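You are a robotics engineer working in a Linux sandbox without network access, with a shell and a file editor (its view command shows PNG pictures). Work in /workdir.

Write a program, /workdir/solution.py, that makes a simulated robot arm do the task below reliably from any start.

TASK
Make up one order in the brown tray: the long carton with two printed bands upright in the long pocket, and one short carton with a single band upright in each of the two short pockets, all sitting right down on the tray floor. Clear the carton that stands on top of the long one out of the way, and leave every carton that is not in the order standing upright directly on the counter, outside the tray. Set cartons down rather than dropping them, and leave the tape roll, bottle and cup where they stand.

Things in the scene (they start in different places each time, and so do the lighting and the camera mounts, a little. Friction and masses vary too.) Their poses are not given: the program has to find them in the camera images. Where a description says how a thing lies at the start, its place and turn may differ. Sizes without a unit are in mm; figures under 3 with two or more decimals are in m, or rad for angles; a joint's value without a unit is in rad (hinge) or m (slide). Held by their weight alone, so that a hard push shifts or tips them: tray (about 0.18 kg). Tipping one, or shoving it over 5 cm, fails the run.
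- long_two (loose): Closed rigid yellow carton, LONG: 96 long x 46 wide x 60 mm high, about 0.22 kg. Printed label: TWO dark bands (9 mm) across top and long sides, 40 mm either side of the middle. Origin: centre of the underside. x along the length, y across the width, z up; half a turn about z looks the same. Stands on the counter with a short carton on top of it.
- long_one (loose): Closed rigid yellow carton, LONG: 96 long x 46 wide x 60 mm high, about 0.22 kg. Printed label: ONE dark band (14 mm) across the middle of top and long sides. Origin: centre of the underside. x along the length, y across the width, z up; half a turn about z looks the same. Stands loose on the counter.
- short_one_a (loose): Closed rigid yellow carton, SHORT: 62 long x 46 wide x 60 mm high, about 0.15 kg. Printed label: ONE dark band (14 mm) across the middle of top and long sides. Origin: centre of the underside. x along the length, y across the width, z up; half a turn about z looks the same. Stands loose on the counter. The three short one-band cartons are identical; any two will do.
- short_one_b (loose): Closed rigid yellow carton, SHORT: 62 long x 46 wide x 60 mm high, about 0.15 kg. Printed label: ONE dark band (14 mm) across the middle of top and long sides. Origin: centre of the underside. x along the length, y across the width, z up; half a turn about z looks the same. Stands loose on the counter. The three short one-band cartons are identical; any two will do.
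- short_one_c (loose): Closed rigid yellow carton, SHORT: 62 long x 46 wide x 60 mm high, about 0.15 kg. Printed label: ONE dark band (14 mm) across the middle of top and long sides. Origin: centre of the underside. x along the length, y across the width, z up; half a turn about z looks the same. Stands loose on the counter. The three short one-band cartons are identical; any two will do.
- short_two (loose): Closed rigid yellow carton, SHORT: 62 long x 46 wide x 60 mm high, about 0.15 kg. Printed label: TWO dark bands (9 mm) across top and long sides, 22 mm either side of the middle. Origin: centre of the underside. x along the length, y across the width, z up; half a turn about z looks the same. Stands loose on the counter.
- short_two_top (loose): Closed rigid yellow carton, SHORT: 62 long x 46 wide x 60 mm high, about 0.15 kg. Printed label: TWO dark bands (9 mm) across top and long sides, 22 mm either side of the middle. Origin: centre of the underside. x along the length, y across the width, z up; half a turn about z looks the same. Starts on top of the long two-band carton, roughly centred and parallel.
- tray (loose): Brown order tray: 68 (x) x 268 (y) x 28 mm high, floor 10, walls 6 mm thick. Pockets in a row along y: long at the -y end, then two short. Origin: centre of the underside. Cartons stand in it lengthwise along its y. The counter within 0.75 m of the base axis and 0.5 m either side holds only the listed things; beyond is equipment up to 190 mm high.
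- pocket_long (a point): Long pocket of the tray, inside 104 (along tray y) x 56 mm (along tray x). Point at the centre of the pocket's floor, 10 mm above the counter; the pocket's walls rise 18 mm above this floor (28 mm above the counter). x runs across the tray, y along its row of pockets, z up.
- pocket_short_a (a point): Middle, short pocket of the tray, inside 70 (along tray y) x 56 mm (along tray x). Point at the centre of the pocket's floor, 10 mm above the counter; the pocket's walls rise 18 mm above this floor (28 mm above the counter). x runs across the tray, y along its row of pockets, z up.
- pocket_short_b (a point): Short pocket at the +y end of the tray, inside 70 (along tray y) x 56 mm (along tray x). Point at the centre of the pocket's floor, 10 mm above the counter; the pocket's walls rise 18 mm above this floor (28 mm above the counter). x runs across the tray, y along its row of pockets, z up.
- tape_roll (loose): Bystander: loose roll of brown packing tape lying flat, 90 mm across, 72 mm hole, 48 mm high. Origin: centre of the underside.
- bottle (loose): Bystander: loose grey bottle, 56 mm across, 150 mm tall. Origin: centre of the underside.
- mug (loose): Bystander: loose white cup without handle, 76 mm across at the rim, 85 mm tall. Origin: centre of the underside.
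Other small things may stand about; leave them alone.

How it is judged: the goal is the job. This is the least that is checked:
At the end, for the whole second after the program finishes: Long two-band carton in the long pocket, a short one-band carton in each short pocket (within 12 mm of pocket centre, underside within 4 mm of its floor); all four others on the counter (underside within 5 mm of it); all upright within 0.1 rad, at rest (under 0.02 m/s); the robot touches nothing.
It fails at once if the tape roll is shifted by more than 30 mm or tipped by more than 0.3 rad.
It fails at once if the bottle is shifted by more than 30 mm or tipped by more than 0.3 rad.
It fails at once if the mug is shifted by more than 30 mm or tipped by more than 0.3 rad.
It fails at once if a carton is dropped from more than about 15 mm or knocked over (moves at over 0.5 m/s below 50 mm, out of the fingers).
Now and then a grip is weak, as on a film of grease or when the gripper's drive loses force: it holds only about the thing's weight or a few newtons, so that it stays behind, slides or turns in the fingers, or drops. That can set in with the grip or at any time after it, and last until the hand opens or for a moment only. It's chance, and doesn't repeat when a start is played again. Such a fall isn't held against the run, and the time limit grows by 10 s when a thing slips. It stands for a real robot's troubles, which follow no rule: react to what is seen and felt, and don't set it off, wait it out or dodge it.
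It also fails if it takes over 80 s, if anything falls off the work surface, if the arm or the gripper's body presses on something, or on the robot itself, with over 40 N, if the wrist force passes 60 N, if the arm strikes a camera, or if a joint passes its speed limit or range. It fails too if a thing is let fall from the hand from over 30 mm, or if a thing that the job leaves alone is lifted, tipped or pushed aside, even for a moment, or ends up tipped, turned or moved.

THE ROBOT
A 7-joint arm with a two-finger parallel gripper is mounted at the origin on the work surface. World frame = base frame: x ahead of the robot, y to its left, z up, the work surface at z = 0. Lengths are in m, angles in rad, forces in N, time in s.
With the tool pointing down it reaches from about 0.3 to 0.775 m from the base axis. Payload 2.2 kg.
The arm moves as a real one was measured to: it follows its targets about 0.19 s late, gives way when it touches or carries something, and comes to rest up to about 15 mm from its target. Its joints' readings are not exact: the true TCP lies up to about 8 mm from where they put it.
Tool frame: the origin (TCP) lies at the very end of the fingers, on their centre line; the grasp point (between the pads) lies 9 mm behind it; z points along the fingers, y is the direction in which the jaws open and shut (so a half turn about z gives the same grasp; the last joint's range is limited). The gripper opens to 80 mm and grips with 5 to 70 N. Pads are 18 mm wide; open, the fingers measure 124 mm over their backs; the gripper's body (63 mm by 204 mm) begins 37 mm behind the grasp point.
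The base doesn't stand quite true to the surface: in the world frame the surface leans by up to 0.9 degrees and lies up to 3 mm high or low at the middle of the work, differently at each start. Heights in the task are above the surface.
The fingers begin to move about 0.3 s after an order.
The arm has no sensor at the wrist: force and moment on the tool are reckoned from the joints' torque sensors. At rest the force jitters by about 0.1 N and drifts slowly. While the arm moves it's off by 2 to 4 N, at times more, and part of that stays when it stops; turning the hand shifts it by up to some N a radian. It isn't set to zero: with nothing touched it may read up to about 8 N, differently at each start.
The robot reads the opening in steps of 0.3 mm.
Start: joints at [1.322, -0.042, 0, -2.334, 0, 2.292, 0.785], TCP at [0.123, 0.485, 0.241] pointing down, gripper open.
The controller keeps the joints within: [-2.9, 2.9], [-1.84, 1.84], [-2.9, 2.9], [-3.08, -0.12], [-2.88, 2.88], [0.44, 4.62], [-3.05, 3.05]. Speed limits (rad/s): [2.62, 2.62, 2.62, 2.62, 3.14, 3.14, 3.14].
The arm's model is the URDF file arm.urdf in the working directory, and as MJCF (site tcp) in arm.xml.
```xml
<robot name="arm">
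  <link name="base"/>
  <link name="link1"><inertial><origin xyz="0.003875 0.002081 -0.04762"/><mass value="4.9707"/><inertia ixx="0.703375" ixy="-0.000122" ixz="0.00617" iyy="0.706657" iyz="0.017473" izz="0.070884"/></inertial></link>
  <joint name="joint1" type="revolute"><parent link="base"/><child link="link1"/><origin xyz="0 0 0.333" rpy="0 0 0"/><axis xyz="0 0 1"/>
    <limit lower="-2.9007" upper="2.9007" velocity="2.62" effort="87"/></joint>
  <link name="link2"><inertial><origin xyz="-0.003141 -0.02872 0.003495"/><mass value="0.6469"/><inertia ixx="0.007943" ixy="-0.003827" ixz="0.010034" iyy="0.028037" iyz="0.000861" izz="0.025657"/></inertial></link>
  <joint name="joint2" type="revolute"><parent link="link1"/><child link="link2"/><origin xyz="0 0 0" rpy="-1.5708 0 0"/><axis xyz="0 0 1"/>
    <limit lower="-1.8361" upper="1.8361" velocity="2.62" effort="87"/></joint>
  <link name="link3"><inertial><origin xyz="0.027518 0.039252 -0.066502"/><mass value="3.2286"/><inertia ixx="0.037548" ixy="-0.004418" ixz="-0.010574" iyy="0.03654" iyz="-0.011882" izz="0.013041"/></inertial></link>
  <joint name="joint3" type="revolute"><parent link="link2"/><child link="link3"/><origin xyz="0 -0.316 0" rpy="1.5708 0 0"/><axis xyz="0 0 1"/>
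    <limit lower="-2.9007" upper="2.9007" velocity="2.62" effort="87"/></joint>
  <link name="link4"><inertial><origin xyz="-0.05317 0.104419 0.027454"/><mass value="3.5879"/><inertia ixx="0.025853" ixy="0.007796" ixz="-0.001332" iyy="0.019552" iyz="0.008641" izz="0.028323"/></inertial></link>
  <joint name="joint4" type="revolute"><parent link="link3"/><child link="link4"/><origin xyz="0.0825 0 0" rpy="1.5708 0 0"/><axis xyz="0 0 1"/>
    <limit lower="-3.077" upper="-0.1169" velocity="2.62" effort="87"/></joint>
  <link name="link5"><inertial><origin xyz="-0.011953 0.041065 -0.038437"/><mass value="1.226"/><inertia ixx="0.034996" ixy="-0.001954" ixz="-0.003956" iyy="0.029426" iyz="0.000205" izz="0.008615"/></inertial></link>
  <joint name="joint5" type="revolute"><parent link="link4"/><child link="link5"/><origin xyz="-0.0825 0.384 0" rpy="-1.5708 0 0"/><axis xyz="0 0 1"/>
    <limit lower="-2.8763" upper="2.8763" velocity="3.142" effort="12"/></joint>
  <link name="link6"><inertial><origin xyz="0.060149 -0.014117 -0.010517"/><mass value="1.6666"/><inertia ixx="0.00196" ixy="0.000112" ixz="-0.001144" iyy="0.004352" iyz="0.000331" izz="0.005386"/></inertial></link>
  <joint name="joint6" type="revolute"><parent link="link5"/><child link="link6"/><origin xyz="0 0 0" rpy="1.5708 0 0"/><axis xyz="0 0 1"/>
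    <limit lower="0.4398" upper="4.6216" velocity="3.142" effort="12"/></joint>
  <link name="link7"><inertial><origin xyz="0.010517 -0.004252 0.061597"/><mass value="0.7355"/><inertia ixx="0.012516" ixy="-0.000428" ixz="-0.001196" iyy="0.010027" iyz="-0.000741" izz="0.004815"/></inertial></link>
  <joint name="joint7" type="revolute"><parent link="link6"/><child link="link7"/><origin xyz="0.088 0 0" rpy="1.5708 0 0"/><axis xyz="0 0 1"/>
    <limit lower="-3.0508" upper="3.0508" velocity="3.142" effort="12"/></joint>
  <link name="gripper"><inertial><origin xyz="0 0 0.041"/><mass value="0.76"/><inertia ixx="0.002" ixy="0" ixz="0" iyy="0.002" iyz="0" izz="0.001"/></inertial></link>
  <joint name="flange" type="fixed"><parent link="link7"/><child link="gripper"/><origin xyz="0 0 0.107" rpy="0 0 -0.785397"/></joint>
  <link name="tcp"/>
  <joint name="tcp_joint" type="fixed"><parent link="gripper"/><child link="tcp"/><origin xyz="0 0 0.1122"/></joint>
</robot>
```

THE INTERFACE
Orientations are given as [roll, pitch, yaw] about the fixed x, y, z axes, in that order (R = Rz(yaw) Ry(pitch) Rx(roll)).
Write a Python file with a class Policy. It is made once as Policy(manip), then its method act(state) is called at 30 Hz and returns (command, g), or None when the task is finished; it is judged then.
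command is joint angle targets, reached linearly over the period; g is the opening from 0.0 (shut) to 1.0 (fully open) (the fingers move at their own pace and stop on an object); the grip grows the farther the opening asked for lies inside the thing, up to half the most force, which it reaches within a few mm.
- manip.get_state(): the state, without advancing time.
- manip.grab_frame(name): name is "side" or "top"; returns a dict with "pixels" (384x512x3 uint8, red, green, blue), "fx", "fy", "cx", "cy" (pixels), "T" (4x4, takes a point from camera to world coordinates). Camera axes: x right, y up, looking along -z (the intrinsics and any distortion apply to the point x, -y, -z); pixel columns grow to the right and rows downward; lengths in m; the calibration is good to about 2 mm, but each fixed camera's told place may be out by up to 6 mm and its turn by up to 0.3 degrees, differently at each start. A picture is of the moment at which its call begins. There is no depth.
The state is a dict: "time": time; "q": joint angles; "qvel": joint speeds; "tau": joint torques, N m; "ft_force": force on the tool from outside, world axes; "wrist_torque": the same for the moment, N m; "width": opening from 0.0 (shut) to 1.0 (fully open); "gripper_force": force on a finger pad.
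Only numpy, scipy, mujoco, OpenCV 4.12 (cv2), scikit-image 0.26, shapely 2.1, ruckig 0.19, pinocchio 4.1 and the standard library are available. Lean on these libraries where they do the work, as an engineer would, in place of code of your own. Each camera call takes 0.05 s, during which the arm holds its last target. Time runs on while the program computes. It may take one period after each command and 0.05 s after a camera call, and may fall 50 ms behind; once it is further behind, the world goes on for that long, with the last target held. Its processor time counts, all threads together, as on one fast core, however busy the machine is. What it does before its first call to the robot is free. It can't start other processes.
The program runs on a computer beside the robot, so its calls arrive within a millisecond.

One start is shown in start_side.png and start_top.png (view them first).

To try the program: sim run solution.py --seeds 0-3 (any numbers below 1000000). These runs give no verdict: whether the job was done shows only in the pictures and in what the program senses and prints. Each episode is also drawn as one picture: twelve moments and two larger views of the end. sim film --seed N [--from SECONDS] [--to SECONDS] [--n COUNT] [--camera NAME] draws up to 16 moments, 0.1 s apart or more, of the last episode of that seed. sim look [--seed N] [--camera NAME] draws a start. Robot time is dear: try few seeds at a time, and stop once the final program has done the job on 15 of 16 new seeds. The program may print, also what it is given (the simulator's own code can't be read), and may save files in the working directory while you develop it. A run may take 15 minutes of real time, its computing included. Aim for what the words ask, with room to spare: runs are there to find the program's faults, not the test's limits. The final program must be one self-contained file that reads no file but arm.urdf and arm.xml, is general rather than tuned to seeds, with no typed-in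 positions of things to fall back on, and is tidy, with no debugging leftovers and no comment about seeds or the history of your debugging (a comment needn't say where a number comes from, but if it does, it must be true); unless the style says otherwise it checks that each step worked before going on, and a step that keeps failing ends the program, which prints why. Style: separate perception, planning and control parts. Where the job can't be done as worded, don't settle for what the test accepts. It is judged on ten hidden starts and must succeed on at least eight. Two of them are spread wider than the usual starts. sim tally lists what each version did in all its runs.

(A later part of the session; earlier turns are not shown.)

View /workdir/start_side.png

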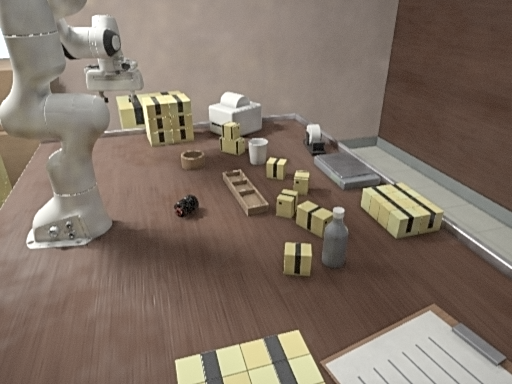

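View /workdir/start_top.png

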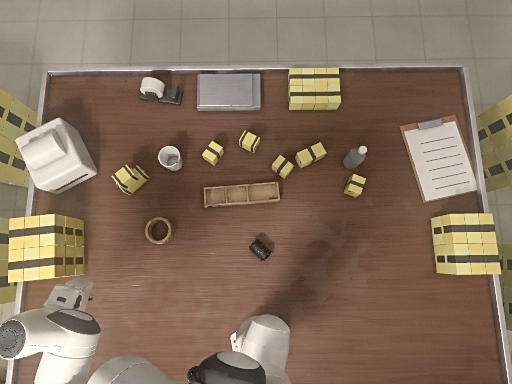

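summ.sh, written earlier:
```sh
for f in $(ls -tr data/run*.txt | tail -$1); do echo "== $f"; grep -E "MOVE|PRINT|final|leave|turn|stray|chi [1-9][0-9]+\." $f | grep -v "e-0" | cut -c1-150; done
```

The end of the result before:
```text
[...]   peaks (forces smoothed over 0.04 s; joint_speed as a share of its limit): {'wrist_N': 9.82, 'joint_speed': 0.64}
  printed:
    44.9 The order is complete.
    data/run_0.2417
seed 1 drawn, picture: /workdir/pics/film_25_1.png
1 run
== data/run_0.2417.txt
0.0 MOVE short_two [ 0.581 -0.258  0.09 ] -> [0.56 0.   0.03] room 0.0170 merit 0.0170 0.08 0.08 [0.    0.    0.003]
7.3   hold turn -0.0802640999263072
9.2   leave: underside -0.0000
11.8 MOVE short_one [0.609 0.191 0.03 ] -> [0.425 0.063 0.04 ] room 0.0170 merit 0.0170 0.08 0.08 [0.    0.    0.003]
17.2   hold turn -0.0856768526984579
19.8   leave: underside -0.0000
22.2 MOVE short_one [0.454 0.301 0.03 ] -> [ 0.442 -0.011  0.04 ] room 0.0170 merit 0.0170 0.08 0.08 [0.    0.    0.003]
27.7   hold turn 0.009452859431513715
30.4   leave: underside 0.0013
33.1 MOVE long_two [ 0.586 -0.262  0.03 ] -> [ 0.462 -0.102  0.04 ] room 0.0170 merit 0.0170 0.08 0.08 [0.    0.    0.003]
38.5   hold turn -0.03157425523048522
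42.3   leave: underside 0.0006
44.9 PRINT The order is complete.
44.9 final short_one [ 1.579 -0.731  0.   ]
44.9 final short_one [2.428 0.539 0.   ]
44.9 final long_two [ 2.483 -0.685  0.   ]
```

```bash
cd /workdir && cat dev/src.py | sed -n 1,700p
```

```bash
cd /workdir && cat dev/src.py | sed -n '701,$p' | head -c 29000
```

```bash
cd /workdir && cat data/run_0.2146.txt | cut -c1-220; cat dev/build.py dev/frames.py dev/pitch.py dev/summ.sh
```

```text
"""Make up an order of three cartons in a tray with a 7-joint arm and two fixed cameras.

Parts, in order: models, calibration, perception, planning, control, and the task that joins them.
All poses are in the counter's frame (the counter is z = 0); the calibration ties the arm and the
cameras to that frame and is refined by every sighting and every touch during the run.
"""
import itertools
from collections import Counter, deque, namedtuple
from dataclasses import dataclass, field, replace

import cv2
import mujoco
import numpy as np
from scipy.interpolate import CubicSpline
from scipy.linalg import block_diag
from scipy.spatial import cKDTree
from scipy.spatial.transform import Rotation

cv2.setNumThreads(1)

DT = 1 / 30
EX, EY, EZ = np.eye(3)


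class Failure(Exception):
    """The job cannot go on."""


class Setback(Exception):
    """A step went wrong; the scene has to be looked at afresh."""


# ======================================================================================
# Models
# ======================================================================================

def rot(vector):
    return cv2.Rodrigues(np.asarray(vector, float))[0]


def heading(vector):
    return np.arctan2(vector[1], vector[0])


def wrap(angle):
    return (angle + np.pi) % (2 * np.pi) - np.pi


Pose = namedtuple("Pose", "p R")
Box = namedtuple("Box", "p R half")
CORNERS = np.array(list(itertools.product((-1., 1.), repeat=3)))


def corners(box):
    return box.p + (CORNERS * box.half) @ box.R.T


class Shape:
    """A box about its centre as flat patches of one colour each; a patch may lie within another."""

    def __init__(self, size):
        self.half = np.array(size) / 2
        self.quads, self.normals, self.parents = [], [], []
        self.faces = {(axis, sign): self.add(axis, sign, sign * self.half[axis], -self.half, self.half)
                      for axis in range(3) for sign in (-1, 1)}

    def add(self, axis, sign, level, low, high, parent=-1):
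        a, b = [k for k in range(3) if k != axis]
        quad = np.full((4, 3), level)
        quad[:, a] = low[a], high[a], high[a], low[a]
        quad[:, b] = low[b], low[b], high[b], high[b]
        self.quads.append(quad)
        self.normals.append(sign * np.eye(3)[axis])
        self.parents.append(parent)
        return len(self.quads) - 1


def carton_shape(length, bands, band_width):
    shape = Shape((length, 0.046, 0.060))
    for x in bands:
        low = np.r_[x - band_width / 2, -shape.half[1:]]
        high = np.r_[x + band_width / 2, shape.half[1:]]
        for axis, sign in ((2, 1), (1, 1), (1, -1)):
            shape.add(axis, sign, sign * shape.half[axis], low, high, shape.faces[axis, sign])
    return shape


Pocket = namedtuple("Pocket", "y length kind")
POCKETS = (Pocket(0.093, 0.070, "short_one"), Pocket(0.017, 0.070, "short_one"),
           Pocket(-0.076, 0.104, "long_two"))
POCKET_WIDTH, TRAY_FLOOR, TRAY_HEIGHT, TRAY_WALL = 0.056, 0.010, 0.028, 0.006


def tray_shape():
    shape = Shape((0.068, 0.268, TRAY_HEIGHT))
    for pocket in POCKETS:
        low = np.array([-POCKET_WIDTH / 2, pocket.y - pocket.length / 2, TRAY_FLOOR - TRAY_HEIGHT / 2])
        high = np.array([POCKET_WIDTH / 2, pocket.y + pocket.length / 2, TRAY_HEIGHT / 2])
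        opening = shape.add(2, 1, high[2], low, high, shape.faces[2, 1])
        for axis in (0, 1):
            shape.add(axis, 1, low[axis], low, high, opening)
            shape.add(axis, -1, high[axis], low, high, opening)
    return shape


SHAPES = {"long_two": carton_shape(0.096, (-0.040, 0.040), 0.009),
          "long_one": carton_shape(0.096, (0.0,), 0.014),
          "short_two": carton_shape(0.062, (-0.022, 0.022), 0.009),
          "short_one": carton_shape(0.062, (0.0,), 0.014),
          "tray": tray_shape()}
INVENTORY = {"long_two": 1, "long_one": 1, "short_two": 2, "short_one": 3}
CARTON_HEIGHT = 0.060

# The ways a carton can rest on a flat surface, those most easily turned upright first.
RESTS = {"upright": np.eye(3), "end": rot(EY * np.pi / 2), "side": rot(EX * np.pi / 2),
         "inverted": rot(EX * np.pi)}

# Outlines of the round bystanders as (height, radius).
ROUND_THINGS = {"mug": ((0.0, 0.030), (0.085, 0.038)),
                "bottle": ((0.0, 0.028), (0.100, 0.028), (0.125, 0.014), (0.150, 0.014)),
                "tape": ((0.0, 0.045), (0.048, 0.045))}
TAPE_HOLE_RADIUS = 0.036
ZONE_RADIUS, ZONE_HALF_WIDTH, EQUIPMENT_HEIGHT = 0.75, 0.5, 0.19
ODDMENT_HEIGHT = 0.08

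MAX_OPENING, PAD_SETBACK, PALM_SETBACK, FINGER_THICKNESS = 0.080, 0.009, 0.046, 0.022


def in_zone(p, margin=0.0):
    x, y = p[..., 0], p[..., 1]
    return (np.hypot(x, y) < ZONE_RADIUS + margin) & (np.abs(y) < ZONE_HALF_WIDTH + margin) & (x > 0.1)


@dataclass(eq=False)
class Thing:
    """A carton or the tray. p is its centre; key names its position in the calibration."""
    kind: str
    p: np.ndarray
    R: np.ndarray
    key: int = None
    handled: bool = False

    @property
    def shape(self):
        return SHAPES[self.kind]

    @property
    def box(self):
        return Box(self.p, self.R, self.shape.half)

    @property
    def underside(self):
        return self.p[2] - np.abs(self.R[2]) @ self.shape.half

    @property
    def upright(self):
        return self.R[2, 2] > np.cos(0.08)


def resting(kind, xy, yaw, level=0.0, rest="upright"):
    R = rot(EZ * yaw) @ RESTS[rest]
    return Thing(kind, np.r_[xy[:2], level + np.abs(R[2]) @ SHAPES[kind].half], R)


def laid_flat(carton, level):
    """The carton with its lowest face flat on a surface."""
    axis = np.argmax(np.abs(carton.R[2]))
    up = carton.R[:, axis] * np.sign(carton.R[2, axis])
    R = Rotation.align_vectors(EZ, up)[0].as_matrix() @ carton.R
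    return Thing(carton.kind, np.r_[carton.p[:2], level + carton.shape.half[axis]], R)


def settled(carton):
    """The carton laid flat if it nearly lies so on the counter or the tray's floor; otherwise as it is."""
    for level in (0.0, TRAY_FLOOR):
        flat = laid_flat(carton, level)
        if np.abs(carton.R[2]).max() > np.cos(0.08) and abs(flat.p[2] - carton.p[2]) < 0.004:
            return flat
    return carton


@dataclass(eq=False)
class Post:
    """An upright cylinder that stands for a thing to be left alone."""
    xy: np.ndarray
    radius: float
    height: float

    @property
    def box(self):
        return Box(np.r_[self.xy, self.height / 2], np.eye(3),
                   np.array([self.radius, self.radius, self.height / 2]))


@dataclass
class Scene:
    tray: Thing = None
    cartons: list = field(default_factory=list)
    posts: list = field(default_factory=list)
    equipment: np.ndarray = None

    def without(self, carton):
        return replace(self, cartons=[c for c in self.cartons if c is not carton])

    def in_pocket(self, pocket):
        """The carton that belongs in a pocket, in its place there."""
        centre = self.tray.p + self.tray.R[:, 1] * pocket.y
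        return resting(pocket.kind, centre, heading(self.tray.R[:, 1]), TRAY_FLOOR)

    def pocket_of(self, carton):
        for pocket in POCKETS:
            goal = self.in_pocket(pocket)
            if (carton.kind == pocket.kind and carton.upright and abs(carton.p[2] - goal.p[2]) < 0.004
                    and np.linalg.norm(carton.p - goal.p) < 0.009):
                return pocket
        return None

    def tray_walls(self):
        tray, half = self.tray, self.tray.shape.half
        t = TRAY_WALL / 2
        ys = [p.y + p.length / 2 + t for p in POCKETS] + [t - half[1]]
        walls = [(EY * y, [half[0], t, half[2]]) for y in ys]
        walls += [(EX * s * (half[0] - t), [t, half[1], half[2]]) for s in (-1, 1)]
        return [Box(tray.p + tray.R @ p, tray.R, np.array(h)) for p, h in walls]


def hand_boxes(pose, opening):
    """Two fingers, the gripper's body and the wrist, for a tool pose."""
    finger = [0.011, FINGER_THICKNESS / 2, PALM_SETBACK / 2]
    y = (opening + FINGER_THICKNESS) / 2
    parts = [([0, y, -PALM_SETBACK / 2], finger), ([0, -y, -PALM_SETBACK / 2], finger),
             ([0, 0, -PALM_SETBACK - 0.04], [0.0315, 0.102, 0.04]), ([0, 0, -0.21], [0.07, 0.07, 0.085])]
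    return [Box(pose.p + pose.R @ p, pose.R, np.array(half)) for p, half in parts]


class Kinematics:
    LOW = np.array([-2.9, -1.84, -2.9, -3.08, -2.88, 0.44, -3.05])
    HIGH = np.array([2.9, 1.84, 2.9, -0.12, 2.88, 4.62, 3.05])
    SPEED = np.array([2.62, 2.62, 2.62, 2.62, 3.14, 3.14, 3.14])

    def __init__(self):
        self.model = mujoco.MjModel.from_xml_path("arm.xml")
        self.data = mujoco.MjData(self.model)

    def forward(self, q):
        self.data.qpos[:] = q
        mujoco.mj_kinematics(self.model, self.data)
        return Pose(self.data.site_xpos[0].copy(), self.data.site_xmat[0].reshape(3, 3).copy())

    def jacobian(self, q):
        pose = self.forward(q)
        mujoco.mj_comPos(self.model, self.data)
        J = np.zeros((6, 7))
        mujoco.mj_jacSite(self.model, self.data, J[:3], J[3:], 0)
        return pose, J

    def inertial_torque(self, q, acceleration):
        self.jacobian(q)
        mujoco.mj_crb(self.model, self.data)
        torque = np.zeros(7)
        mujoco.mj_mulM(self.model, self.data, torque, acceleration)
        return torque

    def inverse(self, goal, q):
        """Joint angles near q for a pose, easing any twist out of the elbow and forearm; None if there are none."""
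        twisting = np.array([0, 0, 1, 0, 1, 0, 0])
        mobility = np.where(twisting, 0.1, 1.0)
        wish = np.clip(-0.3 * twisting * q, -0.01, 0.01)
        for _ in range(30):
            pose, J = self.jacobian(q)
            error = np.r_[goal.p - pose.p, cv2.Rodrigues(goal.R @ pose.R.T)[0].ravel()]
            step = wish + mobility * (J.T @ np.linalg.solve((J * mobility) @ J.T + 1e-6 * np.eye(6), error - J @ wish))
            size, wish = np.abs(step).max(), np.zeros(7)
            q = q + step * min(1.0, 0.3 / (size + 1e-12))
            if size < 1e-3 and np.abs(error).max() < 1e-3:
                return q if np.all((q > self.LOW + 0.06) & (q < self.HIGH - 0.06)) else None
        return None

    def arm_boxes(self, q):
        """Generous boxes around the upper arm, the forearm and the wrist link."""
        self.forward(q)
        joints = self.data.xpos[[2, 4, 6, 7]].copy()
        boxes = []
        for a, b, radius in zip(joints, joints[1:], (0.10, 0.11, 0.08)):
            R = Rotation.align_vectors(b - a, EZ)[0].as_matrix()
            boxes.append(Box((a + b) / 2, R, np.array([radius, radius, np.linalg.norm(b - a) / 2 + 0.06])))
        return boxes


class Camera:
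    """A pinhole camera; the columns of R are its right, down and forward axes."""

    def __init__(self, K, p, R):
        self.K, self.p, self.R = K, p, R

    def project(self, points):
        h = (points - self.p) @ (self.R @ self.K.T)
        return h[..., :2] / h[..., 2:]

    def rays(self, pixels):
        return np.c_[pixels, np.ones(len(pixels))] @ (self.R @ np.linalg.inv(self.K)).T

    def on_plane(self, pixels, z):
        rays = self.rays(np.atleast_2d(pixels))
        return self.p + rays * (z - self.p[2]) / rays[:, 2:]

    def depths(self, rays, boxes, grow=0.0):
        """For each ray, how far along it the first of the boxes is met (inf if none is)."""
        nearest = np.full(len(rays), np.inf)
        for box in boxes:
            origin, inverse = (self.p - box.p) @ box.R, 1 / (box.R.T @ rays.T + 1e-12)
            half = box.half + grow
            a, b = (-half - origin)[:, None] * inverse, (half - origin)[:, None] * inverse
            enter, leave = np.minimum(a, b).max(0), np.maximum(a, b).min(0)
            nearest = np.where((enter < leave) & (enter > 0), np.minimum(nearest, enter), nearest)
        return nearest

    def share_seen(self, box, blockers):
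        points = np.r_[corners(box), [box.p]]
        return np.mean(self.depths(points - self.p, blockers) > 1)


# ======================================================================================
# Calibration
# ======================================================================================

class Calibration:
    """A Kalman filter over the base's lean, the joints' zero errors, the cameras' pose errors,
    the places of things on the counter and the place of the carton in the hand."""

    WORK_MIDDLE = np.array([0.5, 0.0, 0.0])
    GATE = 25.0

    def __init__(self, kinematics):
        self.kinematics = kinematics
        self.mean, self.covariance, self.slots, self.told = np.zeros(0), np.zeros((0, 0)), [], {}
        self.base = self.add(np.zeros(3), [0.008, 0.008, 0.002])
        self.joints = self.add(np.zeros(7), [0.004] * 7)
        self.mounts = {name: self.add(np.zeros(6), [0.003] * 6) for name in ("top", "side")}

    def add(self, mean, sigma):
        self.slots.append(np.arange(len(mean)) + len(self.mean))
        self.mean = np.r_[self.mean, mean]
        self.covariance = block_diag(self.covariance, np.diag(np.square(sigma)))
        return len(self.slots) - 1

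    def loosen(self, key, sigma):
        """Allow for something having moved."""
        self.covariance[self.slots[key], self.slots[key]] += np.square(sigma)

    def value(self, key):
        return self.mean[self.slots[key]]

    def update(self, keys, residual, noise):
        """Fuse the measurement residual() = 0, which depends on the given keys. False if it is implausible."""
        index = np.concatenate([self.slots[k] for k in keys])
        r = residual()
        H = np.zeros((len(r), len(self.mean)))
        for i in index:
            self.mean[i] += 1e-5
            H[:, i] = (residual() - r) / 1e-5
            self.mean[i] -= 1e-5
        inverse = np.linalg.inv(H @ self.covariance @ H.T + noise)
        DEBUG('   upd', r, 'chi', r @ inverse @ r, 'sd', np.sqrt(np.diag(noise)))
        if r @ inverse @ r > self.GATE:
            return False
        gain = self.covariance @ H.T @ inverse
        self.mean = self.mean - gain @ r
        self.covariance = self.covariance - gain @ H @ self.covariance
        return True

    def base_pose(self):
        roll, pitch, lift = self.value(self.base)
        R = rot([roll, pitch, 0])
        return Pose(self.WORK_MIDDLE - R @ self.WORK_MIDDLE + EZ * lift, R)

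    def camera(self, name):
        frame, base, error = self.told[name], self.base_pose(), self.value(self.mounts[name])
        K = np.array([[frame["fx"], 0, frame["cx"]], [0, frame["fy"], frame["cy"]], [0, 0, 1]])
        T = np.asarray(frame["T"])
        return Camera(K, base.p + base.R @ (T[:3, 3] + error[:3]),
                      base.R @ rot(error[3:]) @ T[:3, :3] * [1, -1, -1])

    def tool(self, q):
        base, pose = self.base_pose(), self.kinematics.forward(q + self.value(self.joints))
        return Pose(base.p + base.R @ pose.p, base.R @ pose.R)

    def joints_for(self, pose, q):
        base, zero = self.base_pose(), self.value(self.joints)
        found = self.kinematics.inverse(Pose((pose.p - base.p) @ base.R, base.R.T @ pose.R), q + zero)
< truncated lines 391-406 >
...g each of the axes."""
        return self.update([self.base, self.joints, held_key, resting_key],
                           lambda: axes @ (self.held_centre(held_key, q) - self.value(resting_key)),
                           np.diag(np.square(sigma)))


# ======================================================================================
# Perception
# ======================================================================================

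# Blur in pixels: of the brightness once lightly smoothed, of the picture's hues, and a middle way.
SHARP_BLUR, HUE_BLUR, BLUR = 0.7, 1.4, 1.1


class View:
    """One picture, split into the channels that the detectors use."""

    def __init__(self, name, frame, calibration):
        self.name, self.calibration = name, calibration
        calibration.told[name] = frame
        r, g, b = cv2.split(frame["pixels"].astype(np.float32))
        brightness = 0.3 * r + 0.59 * g + 0.11 * b
        self.light = cv2.GaussianBlur(brightness, (0, 0), BLUR)
        self.sharp = cv2.GaussianBlur(brightness, (0, 0), SHARP_BLUR)
        self.red = r - g
        self.yellow = g - b - 0.6 * self.red
        self.layers = {"colour": (np.dstack([self.light, self.yellow, self.red]), BLUR),
                       "yellow": (self.yellow[..., None], HUE_BLUR), "edges": (self.sharp[..., None], SHARP_BLUR)}

    @property
    def camera(self):
        return self.calibration.camera(self.name)

    def window(self, points, margin):
        """The slices of the picture around some points, and the pixel coordinates in them."""
        uv = self.camera.project(points)
        limit = np.array(self.light.shape[::-1])
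        low = np.clip(np.floor(uv.min(0)) - margin, 0, limit - 2).astype(int)
        high = np.clip(np.ceil(uv.max(0)) + margin + 1, low + 2, limit).astype(int)
        area = np.s_[low[1]:high[1], low[0]:high[0]]
        return area, np.mgrid[area][::-1].reshape(2, -1).T.astype(np.float32)

    def silhouette(self, boxes, grow=0.0):
        mask, camera = np.zeros(self.light.shape, np.uint8), self.camera
        for box in boxes:
            uv = camera.project(corners(box._replace(half=box.half + grow)))
            cv2.fillConvexPoly(mask, cv2.convexHull(np.round(uv * 8).astype(np.int32)), 1, shift=3)
        return mask > 0


def sample(image, uv):
    flat = uv.reshape(-1, uv.shape[-2], 2).astype(np.float32)
    return cv2.remap(image, flat, None, cv2.INTER_LINEAR, borderMode=cv2.BORDER_REPLICATE).reshape(uv.shape[:-1])


def facing(thing, camera):
    """Indices of the patches that face the camera."""
    eye = (camera.p - thing.p) @ thing.R
    return np.flatnonzero(((eye - np.array(thing.shape.quads)[:, 0]) * thing.shape.normals).sum(1) > 0)


def coverage(thing, camera, pixels, patches, blur=BLUR):
    """How much of each pixel each of the patches takes up in a blurred picture."""
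    shape = thing.shape
    uv = camera.project(thing.p + np.array(shape.quads)[patches] @ thing.R.T)
    edges = uv[:, [1, 2, 3, 0]] - uv
    normals = edges[..., ::-1] * [-1, 1] / (np.linalg.norm(edges, axis=2, keepdims=True) + 1e-9)
    normals *= np.sign((normals[:, :1] * edges[:, 1:2]).sum(2, keepdims=True)) * 0.85 / blur
    distance = normals.reshape(-1, 2).astype(np.float32) @ pixels.T
    distance -= (normals * uv).sum(2).reshape(-1, 1).astype(np.float32)
    step = np.tanh(distance).reshape(len(patches), 4, -1)
    whole = np.maximum(step[:, 0] + step[:, 2], 0) * np.maximum(step[:, 1] + step[:, 3], 0) / 4
    own, row = whole.copy(), {patch: i for i, patch in enumerate(patches)}
    for i, patch in enumerate(patches):
        parent = row.get(shape.parents[patch])
        if parent is not None:
            own[i] = np.minimum(own[i], whole[parent])
            own[parent] -= own[i]
    return own


def yellow_template(things, camera, pixels):
    """The cartons' unprinted area and their whole outline; later ones hide earlier ones."""
    plain, outline = np.zeros(len(pixels), np.float32), np.zeros(len(pixels), np.float32)
    for thing in things:
        patches = facing(thing, camera)
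        cover = coverage(thing, camera, pixels, patches)
        shade = [(0.7 + 0.3 * (thing.R[2] @ thing.shape.normals[k])) * (thing.shape.parents[k] < 0) for k in patches]
        total = cover.sum(0)
        plain = plain * (1 - total) + np.float32(shade) @ cover
        outline = np.maximum(outline, total)
    return plain, outline


def unhidden(thing, camera, pixels, blockers, walls):
    """Pixels at which the thing or its plain backdrop shows. Blockers also spoil the backdrop; walls do not."""
    rays, bleed = camera.rays(pixels), 0.004
    spoilt = camera.depths(rays, blockers, bleed) < camera.depths(rays, [thing.box], -bleed) - 2 * bleed
    around = camera.depths(rays, [thing.box], 2 * bleed)
    own = camera.depths(rays, [thing.box])
    hidden = camera.depths(rays, walls, bleed / 2) < np.where(np.isfinite(own), own, around + 2 * bleed)
    return ~spoilt & ~(hidden & np.isfinite(around))


def hidden_from(view, thing, blockers, walls):
    return lambda pixels: ~unhidden(thing, view.camera, pixels, blockers, walls)


Fit = namedtuple("Fit", "thing covariance misfit seen")


def moved(thing, twist):
    return replace(thing, p=thing.p + twist[:3], R=rot(twist[3:]) @ thing.R)


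def compare(view, thing, twists, window, layer):
    """Weighted differences between a picture and the thing drawn in its best colours, and their slopes.

    The "edges" layer is compared by its steps from pixel to pixel, which soft shadows hardly disturb.
    """
    camera, area, pixels, free = window
    image, blur = view.layers[layer][0][area], view.layers[layer][1]
    size, patches = image.shape[:2], facing(thing, camera)
    cover = coverage(thing, camera, pixels, patches, blur)
    total = cover.sum(0)
    clear = (free & (total < 0.03)).reshape(size).astype(np.float32)
    support = cv2.GaussianBlur(clear, (0, 0), 1.5 * blur).reshape(-1, 1)
    backdrop = cv2.GaussianBlur(image * clear[..., None], (0, 0), 1.5 * blur).reshape(len(pixels), -1) / (support + 1e-6)
    used = free & (total >= 0.005) & ((support[:, 0] > 0.004) | (total > 0.97))
    if used.sum() < 40:
        return None
    seen = used.sum() / (total >= 0.005).sum()
    index = np.where(used, np.cumsum(used) - 1, -1).reshape(size)
    pairs = np.c_[np.r_[index[1:].ravel(), index[:, 1:].ravel()], np.r_[index[:-1].ravel(), index[:, :-1].ravel()]]
    first, second = pairs[(pairs >= 0).all(1)].T

    def detail(values):
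        return values[first] - values[second] if layer == "edges" else values

    pixels, cover, backdrop, shown = pixels[used], cover[:, used].T, backdrop[used], image.reshape(len(used), -1)[used]
    basis, target = detail(cover).astype(float), detail(shown - (1 - total[used, None]) * backdrop)
    weight = np.ones((len(basis), 1))
    for _ in range(2):
        solver = np.linalg.solve((basis * weight).T @ basis + 1e-3 * np.eye(len(patches)), (basis * weight).T)
        colours = solver @ target
        residual = target - basis @ colours
        error = np.linalg.norm(residual, axis=1, keepdims=True)
        weight = 1 / (1 + (error / (4 * np.mean(error) + 2)) ** 2)
    slopes = []
    for twist in twists:
        change = (coverage(moved(thing, twist * 0.2), camera, pixels, patches, blur).T - cover) / 0.2
        slope = detail(change @ colours - change.sum(1, keepdims=True) * backdrop)
        slopes.append(((slope - basis @ (solver @ slope)) * np.sqrt(weight)).ravel())
    misfit = np.sqrt(np.mean(error ** 2) / detail(shown).var(0).sum())
    return (residual * np.sqrt(weight)).ravel(), np.array(slopes).T, misfit, seen


def fit(views, thing, twists, blockers=(), walls=(), layers=("colour", "edges")):
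    """Move a thing along the twists (each about a millimetre's worth) until it matches the pictures."""
    correlated_pixels = 10
    for layer in layers:
        windows = []
        for view in views:
            camera, (area, pixels) = view.camera, view.window(corners(thing.box), 4 if layer == "edges" else 8)
            windows.append((camera, area, pixels, unhidden(thing, camera, pixels, blockers, walls)))
        for _ in range(8):
            parts = [compare(view, thing, twists, window, layer) for view, window in zip(views, windows)]
            parts = [part for part in parts if part is not None]
            if not parts:
                return None
            residual, J = (np.concatenate([part[k] for part in parts]) for k in (0, 1))
            variance = np.mean(residual ** 2) * correlated_pixels
            covariance = np.linalg.inv(J.T @ J / variance + np.eye(len(twists)) / 100)
            step = np.clip(1.3 * covariance @ J.T @ residual / variance, -3, 3)
            thing = moved(thing, step @ twists)
            if np.abs(step).max() < (0.1 if layer == layers[-1] else 0.8):
                break
    return Fit(thing, covariance, max(part[2] for part in parts), min(part[3] for part in parts))


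def shift_twist(direction):
    return np.r_[0.001 * direction, 0, 0, 0]


def turn_twist(axis):
    return np.r_[0, 0, 0, 0.02 * axis]


ON_COUNTER = np.array([shift_twist(EX), shift_twist(EY), turn_twist(EZ)])
IN_SPACE = np.array([shift_twist(e) for e in np.eye(3)] + [turn_twist(e) for e in np.eye(3)])


def best_shift(view, cartons, reach, ignored=None):
    """The whole-pixel shift that best lays the cartons on the yellow in the picture, and its score."""
    points = np.concatenate([corners(c.box) for c in cartons])
    area, pixels = view.window(points, 3)
    size = view.yellow[area].shape
    plain, outline = (a.reshape(size) for a in yellow_template(cartons, view.camera, pixels))
    mask = cv2.dilate((outline > 0.3).astype(np.uint8), np.ones((5, 5), np.uint8))
    if ignored is not None:
        mask[ignored(pixels).reshape(size)] = 0
    middle = (pixels[0] + pixels[-1]) / 2
    patch = cv2.getRectSubPix(view.yellow, (size[1] + 2 * reach, size[0] + 2 * reach), tuple(middle.tolist()))
    if mask.sum() < 40:
        return np.zeros(2), 0.0
    shown = np.lib.stride_tricks.sliding_window_view(patch, size)[:, :, mask > 0]
    drawn = plain[mask > 0] - plain[mask > 0].mean()
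    scores = shown @ drawn / (shown.std(2) * drawn.std() * len(drawn) + 1e-6)
    _, score, _, at = cv2.minMaxLoc(scores)
    return np.array(at) - reach, score


Sighting = namedtuple("Sighting", "pixel noise thing misfit")
SightStyle = namedtuple("SightStyle", "layers least_seen worst_misfit pixel_sigma")
RESTING_CARTON = SightStyle(("colour", "edges"), 0.3, 0.75, 0.17)
# The hand's shadow and the tray's bright rim spoil the brightness, so a carton near them is found by yellowness.
HELD_CARTON = SightStyle(("yellow", "yellow"), 0.15, 0.45, 0.28)
CARTON_AT_TRAY = SightStyle(("yellow", "yellow"), 0.2, 0.45, 0.55)
HELD_CARTON_EDGES = SightStyle(("edges",), 0.1, 0.58, 0.28)
TRAY = SightStyle(("edges",), 0.25, 0.75, 0.25)


def sight(view, thing, style, axes, blockers, walls, reach=0):
    """Where a thing's centre shows in one picture, and how it is turned about the axes.

    None if too little of it is in view; False if the picture does not look like it.
    """
    camera = view.camera
    pixel_size = (thing.p - camera.p) @ camera.R[:, 2] / camera.K[0, 0]
    if style is TRAY:
        _, thing = align_rim(view, thing, blockers, 0.004)
    elif reach:
        shift, _ = best_shift(view, [thing], reach, hidden_from(view, thing, blockers, walls))
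        thing = replace(thing, p=thing.p + camera.R[:, :2] @ shift * pixel_size)
    twists = np.array([shift_twist(camera.R[:, 0]), shift_twist(camera.R[:, 1])] + [turn_twist(a) for a in axes])
    found = fit([view], thing, twists, blockers, walls, style.layers)
    if found is not None: DEBUG('  sight', view.name, thing.kind, 'seen %.2f misfit %.2f' % (found.seen, found.misfit))
    if found is None or found.seen < style.least_seen:
        return None
    if found.misfit > style.worst_misfit:
        return False
    noise = found.covariance[:2, :2] * (0.001 / pixel_size) ** 2 + style.pixel_sigma ** 2 * np.eye(2)
    return Sighting(camera.project(found.thing.p), noise, found.thing, found.misfit)


def carton_guesses(xy, sorts, tray):
    """Cartons of each (kinds, rest) that could stand at xy; two kinds make a stack."""
    over_tray = tray is not None and np.all(np.abs((xy - tray.p[:2]) @ tray.R[:2, :2]) < tray.shape.half[:2])
    for kinds, rest in sorts:
        for yaw in np.arange(0, np.pi if rest in ("upright", "inverted") else 2 * np.pi, np.pi / 12):
            yield (kinds, rest), [resting(kind, xy, yaw, TRAY_FLOOR * over_tray + CARTON_HEIGHT * i, rest)
                                  for i, kind in enumerate(kinds)]


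def yellow_blobs(top, taken):
    """Centre and bounding box of each yellow patch in the work zone that is not yet accounted for."""
    counter = top.camera.project(np.mgrid[0.2:0.7:0.005, -0.5:0.5:0.005, 0.04:1].reshape(3, -1).T[None, ::2])
    yellow = (top.yellow > 0.45 * np.percentile(sample(top.yellow, counter), 99)) & ~taken
    blobs = cv2.morphologyEx(yellow.astype(np.uint8), cv2.MORPH_CLOSE, np.ones((5, 5), np.uint8))
    _, _, stats, centres = cv2.connectedComponentsWithStats(blobs)
    keep = (stats[:, cv2.CC_STAT_AREA] > 60) & (stats[:, cv2.CC_STAT_AREA] < 2500)
    keep &= in_zone(top.camera.on_plane(centres, 0.05), 0.08)
    return [(centre, tuple(stat[:4])) for centre, stat in zip(centres[keep], stats[keep])]


def match_blob(top, centre, bounds, taken, sorts, tray):
    """The best-matching cartons of each sort for one yellow blob, with their scores."""
    camera, best = top.camera, {}
    reach = max(4, int(max(bounds[2:])) // 2 - 5)

    def ignored(uv):
        return taken[uv[:, 1].astype(int), uv[:, 0].astype(int)]

    for sort, group in carton_guesses(camera.on_plane(centre, 0.05)[0, :2], sorts, tray):
        shift, score = best_shift(top, group, reach, ignored)
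        if sort not in best or score > best[sort][0]:
            a, b = camera.on_plane([centre, centre + shift], 0.05)
            best[sort] = score, [replace(c, p=c.p + b - a) for c in group]
    return sorted(best.values(), key=lambda match: -match[0])


def find_cartons(top):
    """Explain the yellow in the top picture by the stack and the loose cartons, best match first."""
    found, tried, left = [], {}, Counter(INVENTORY)
    sorts = [(("long_two", "short_two"), "upright")]
    sorts += [((kind,), "upright") for kind in INVENTORY if kind != "long_two"]
    left["short_two"] -= 1
    while +left:
        taken, matches = top.silhouette([c.box for c in found], 0.006), []
        for centre, bounds in yellow_blobs(top, taken):
            if bounds not in tried:
                tried[bounds] = match_blob(top, centre, bounds, taken, sorts, None)
            matches += [match for match in tried[bounds] if left[match[1][0].kind] > 0]
        if not matches:
            raise Failure(f"only {len(found)} of the cartons can be seen")
```

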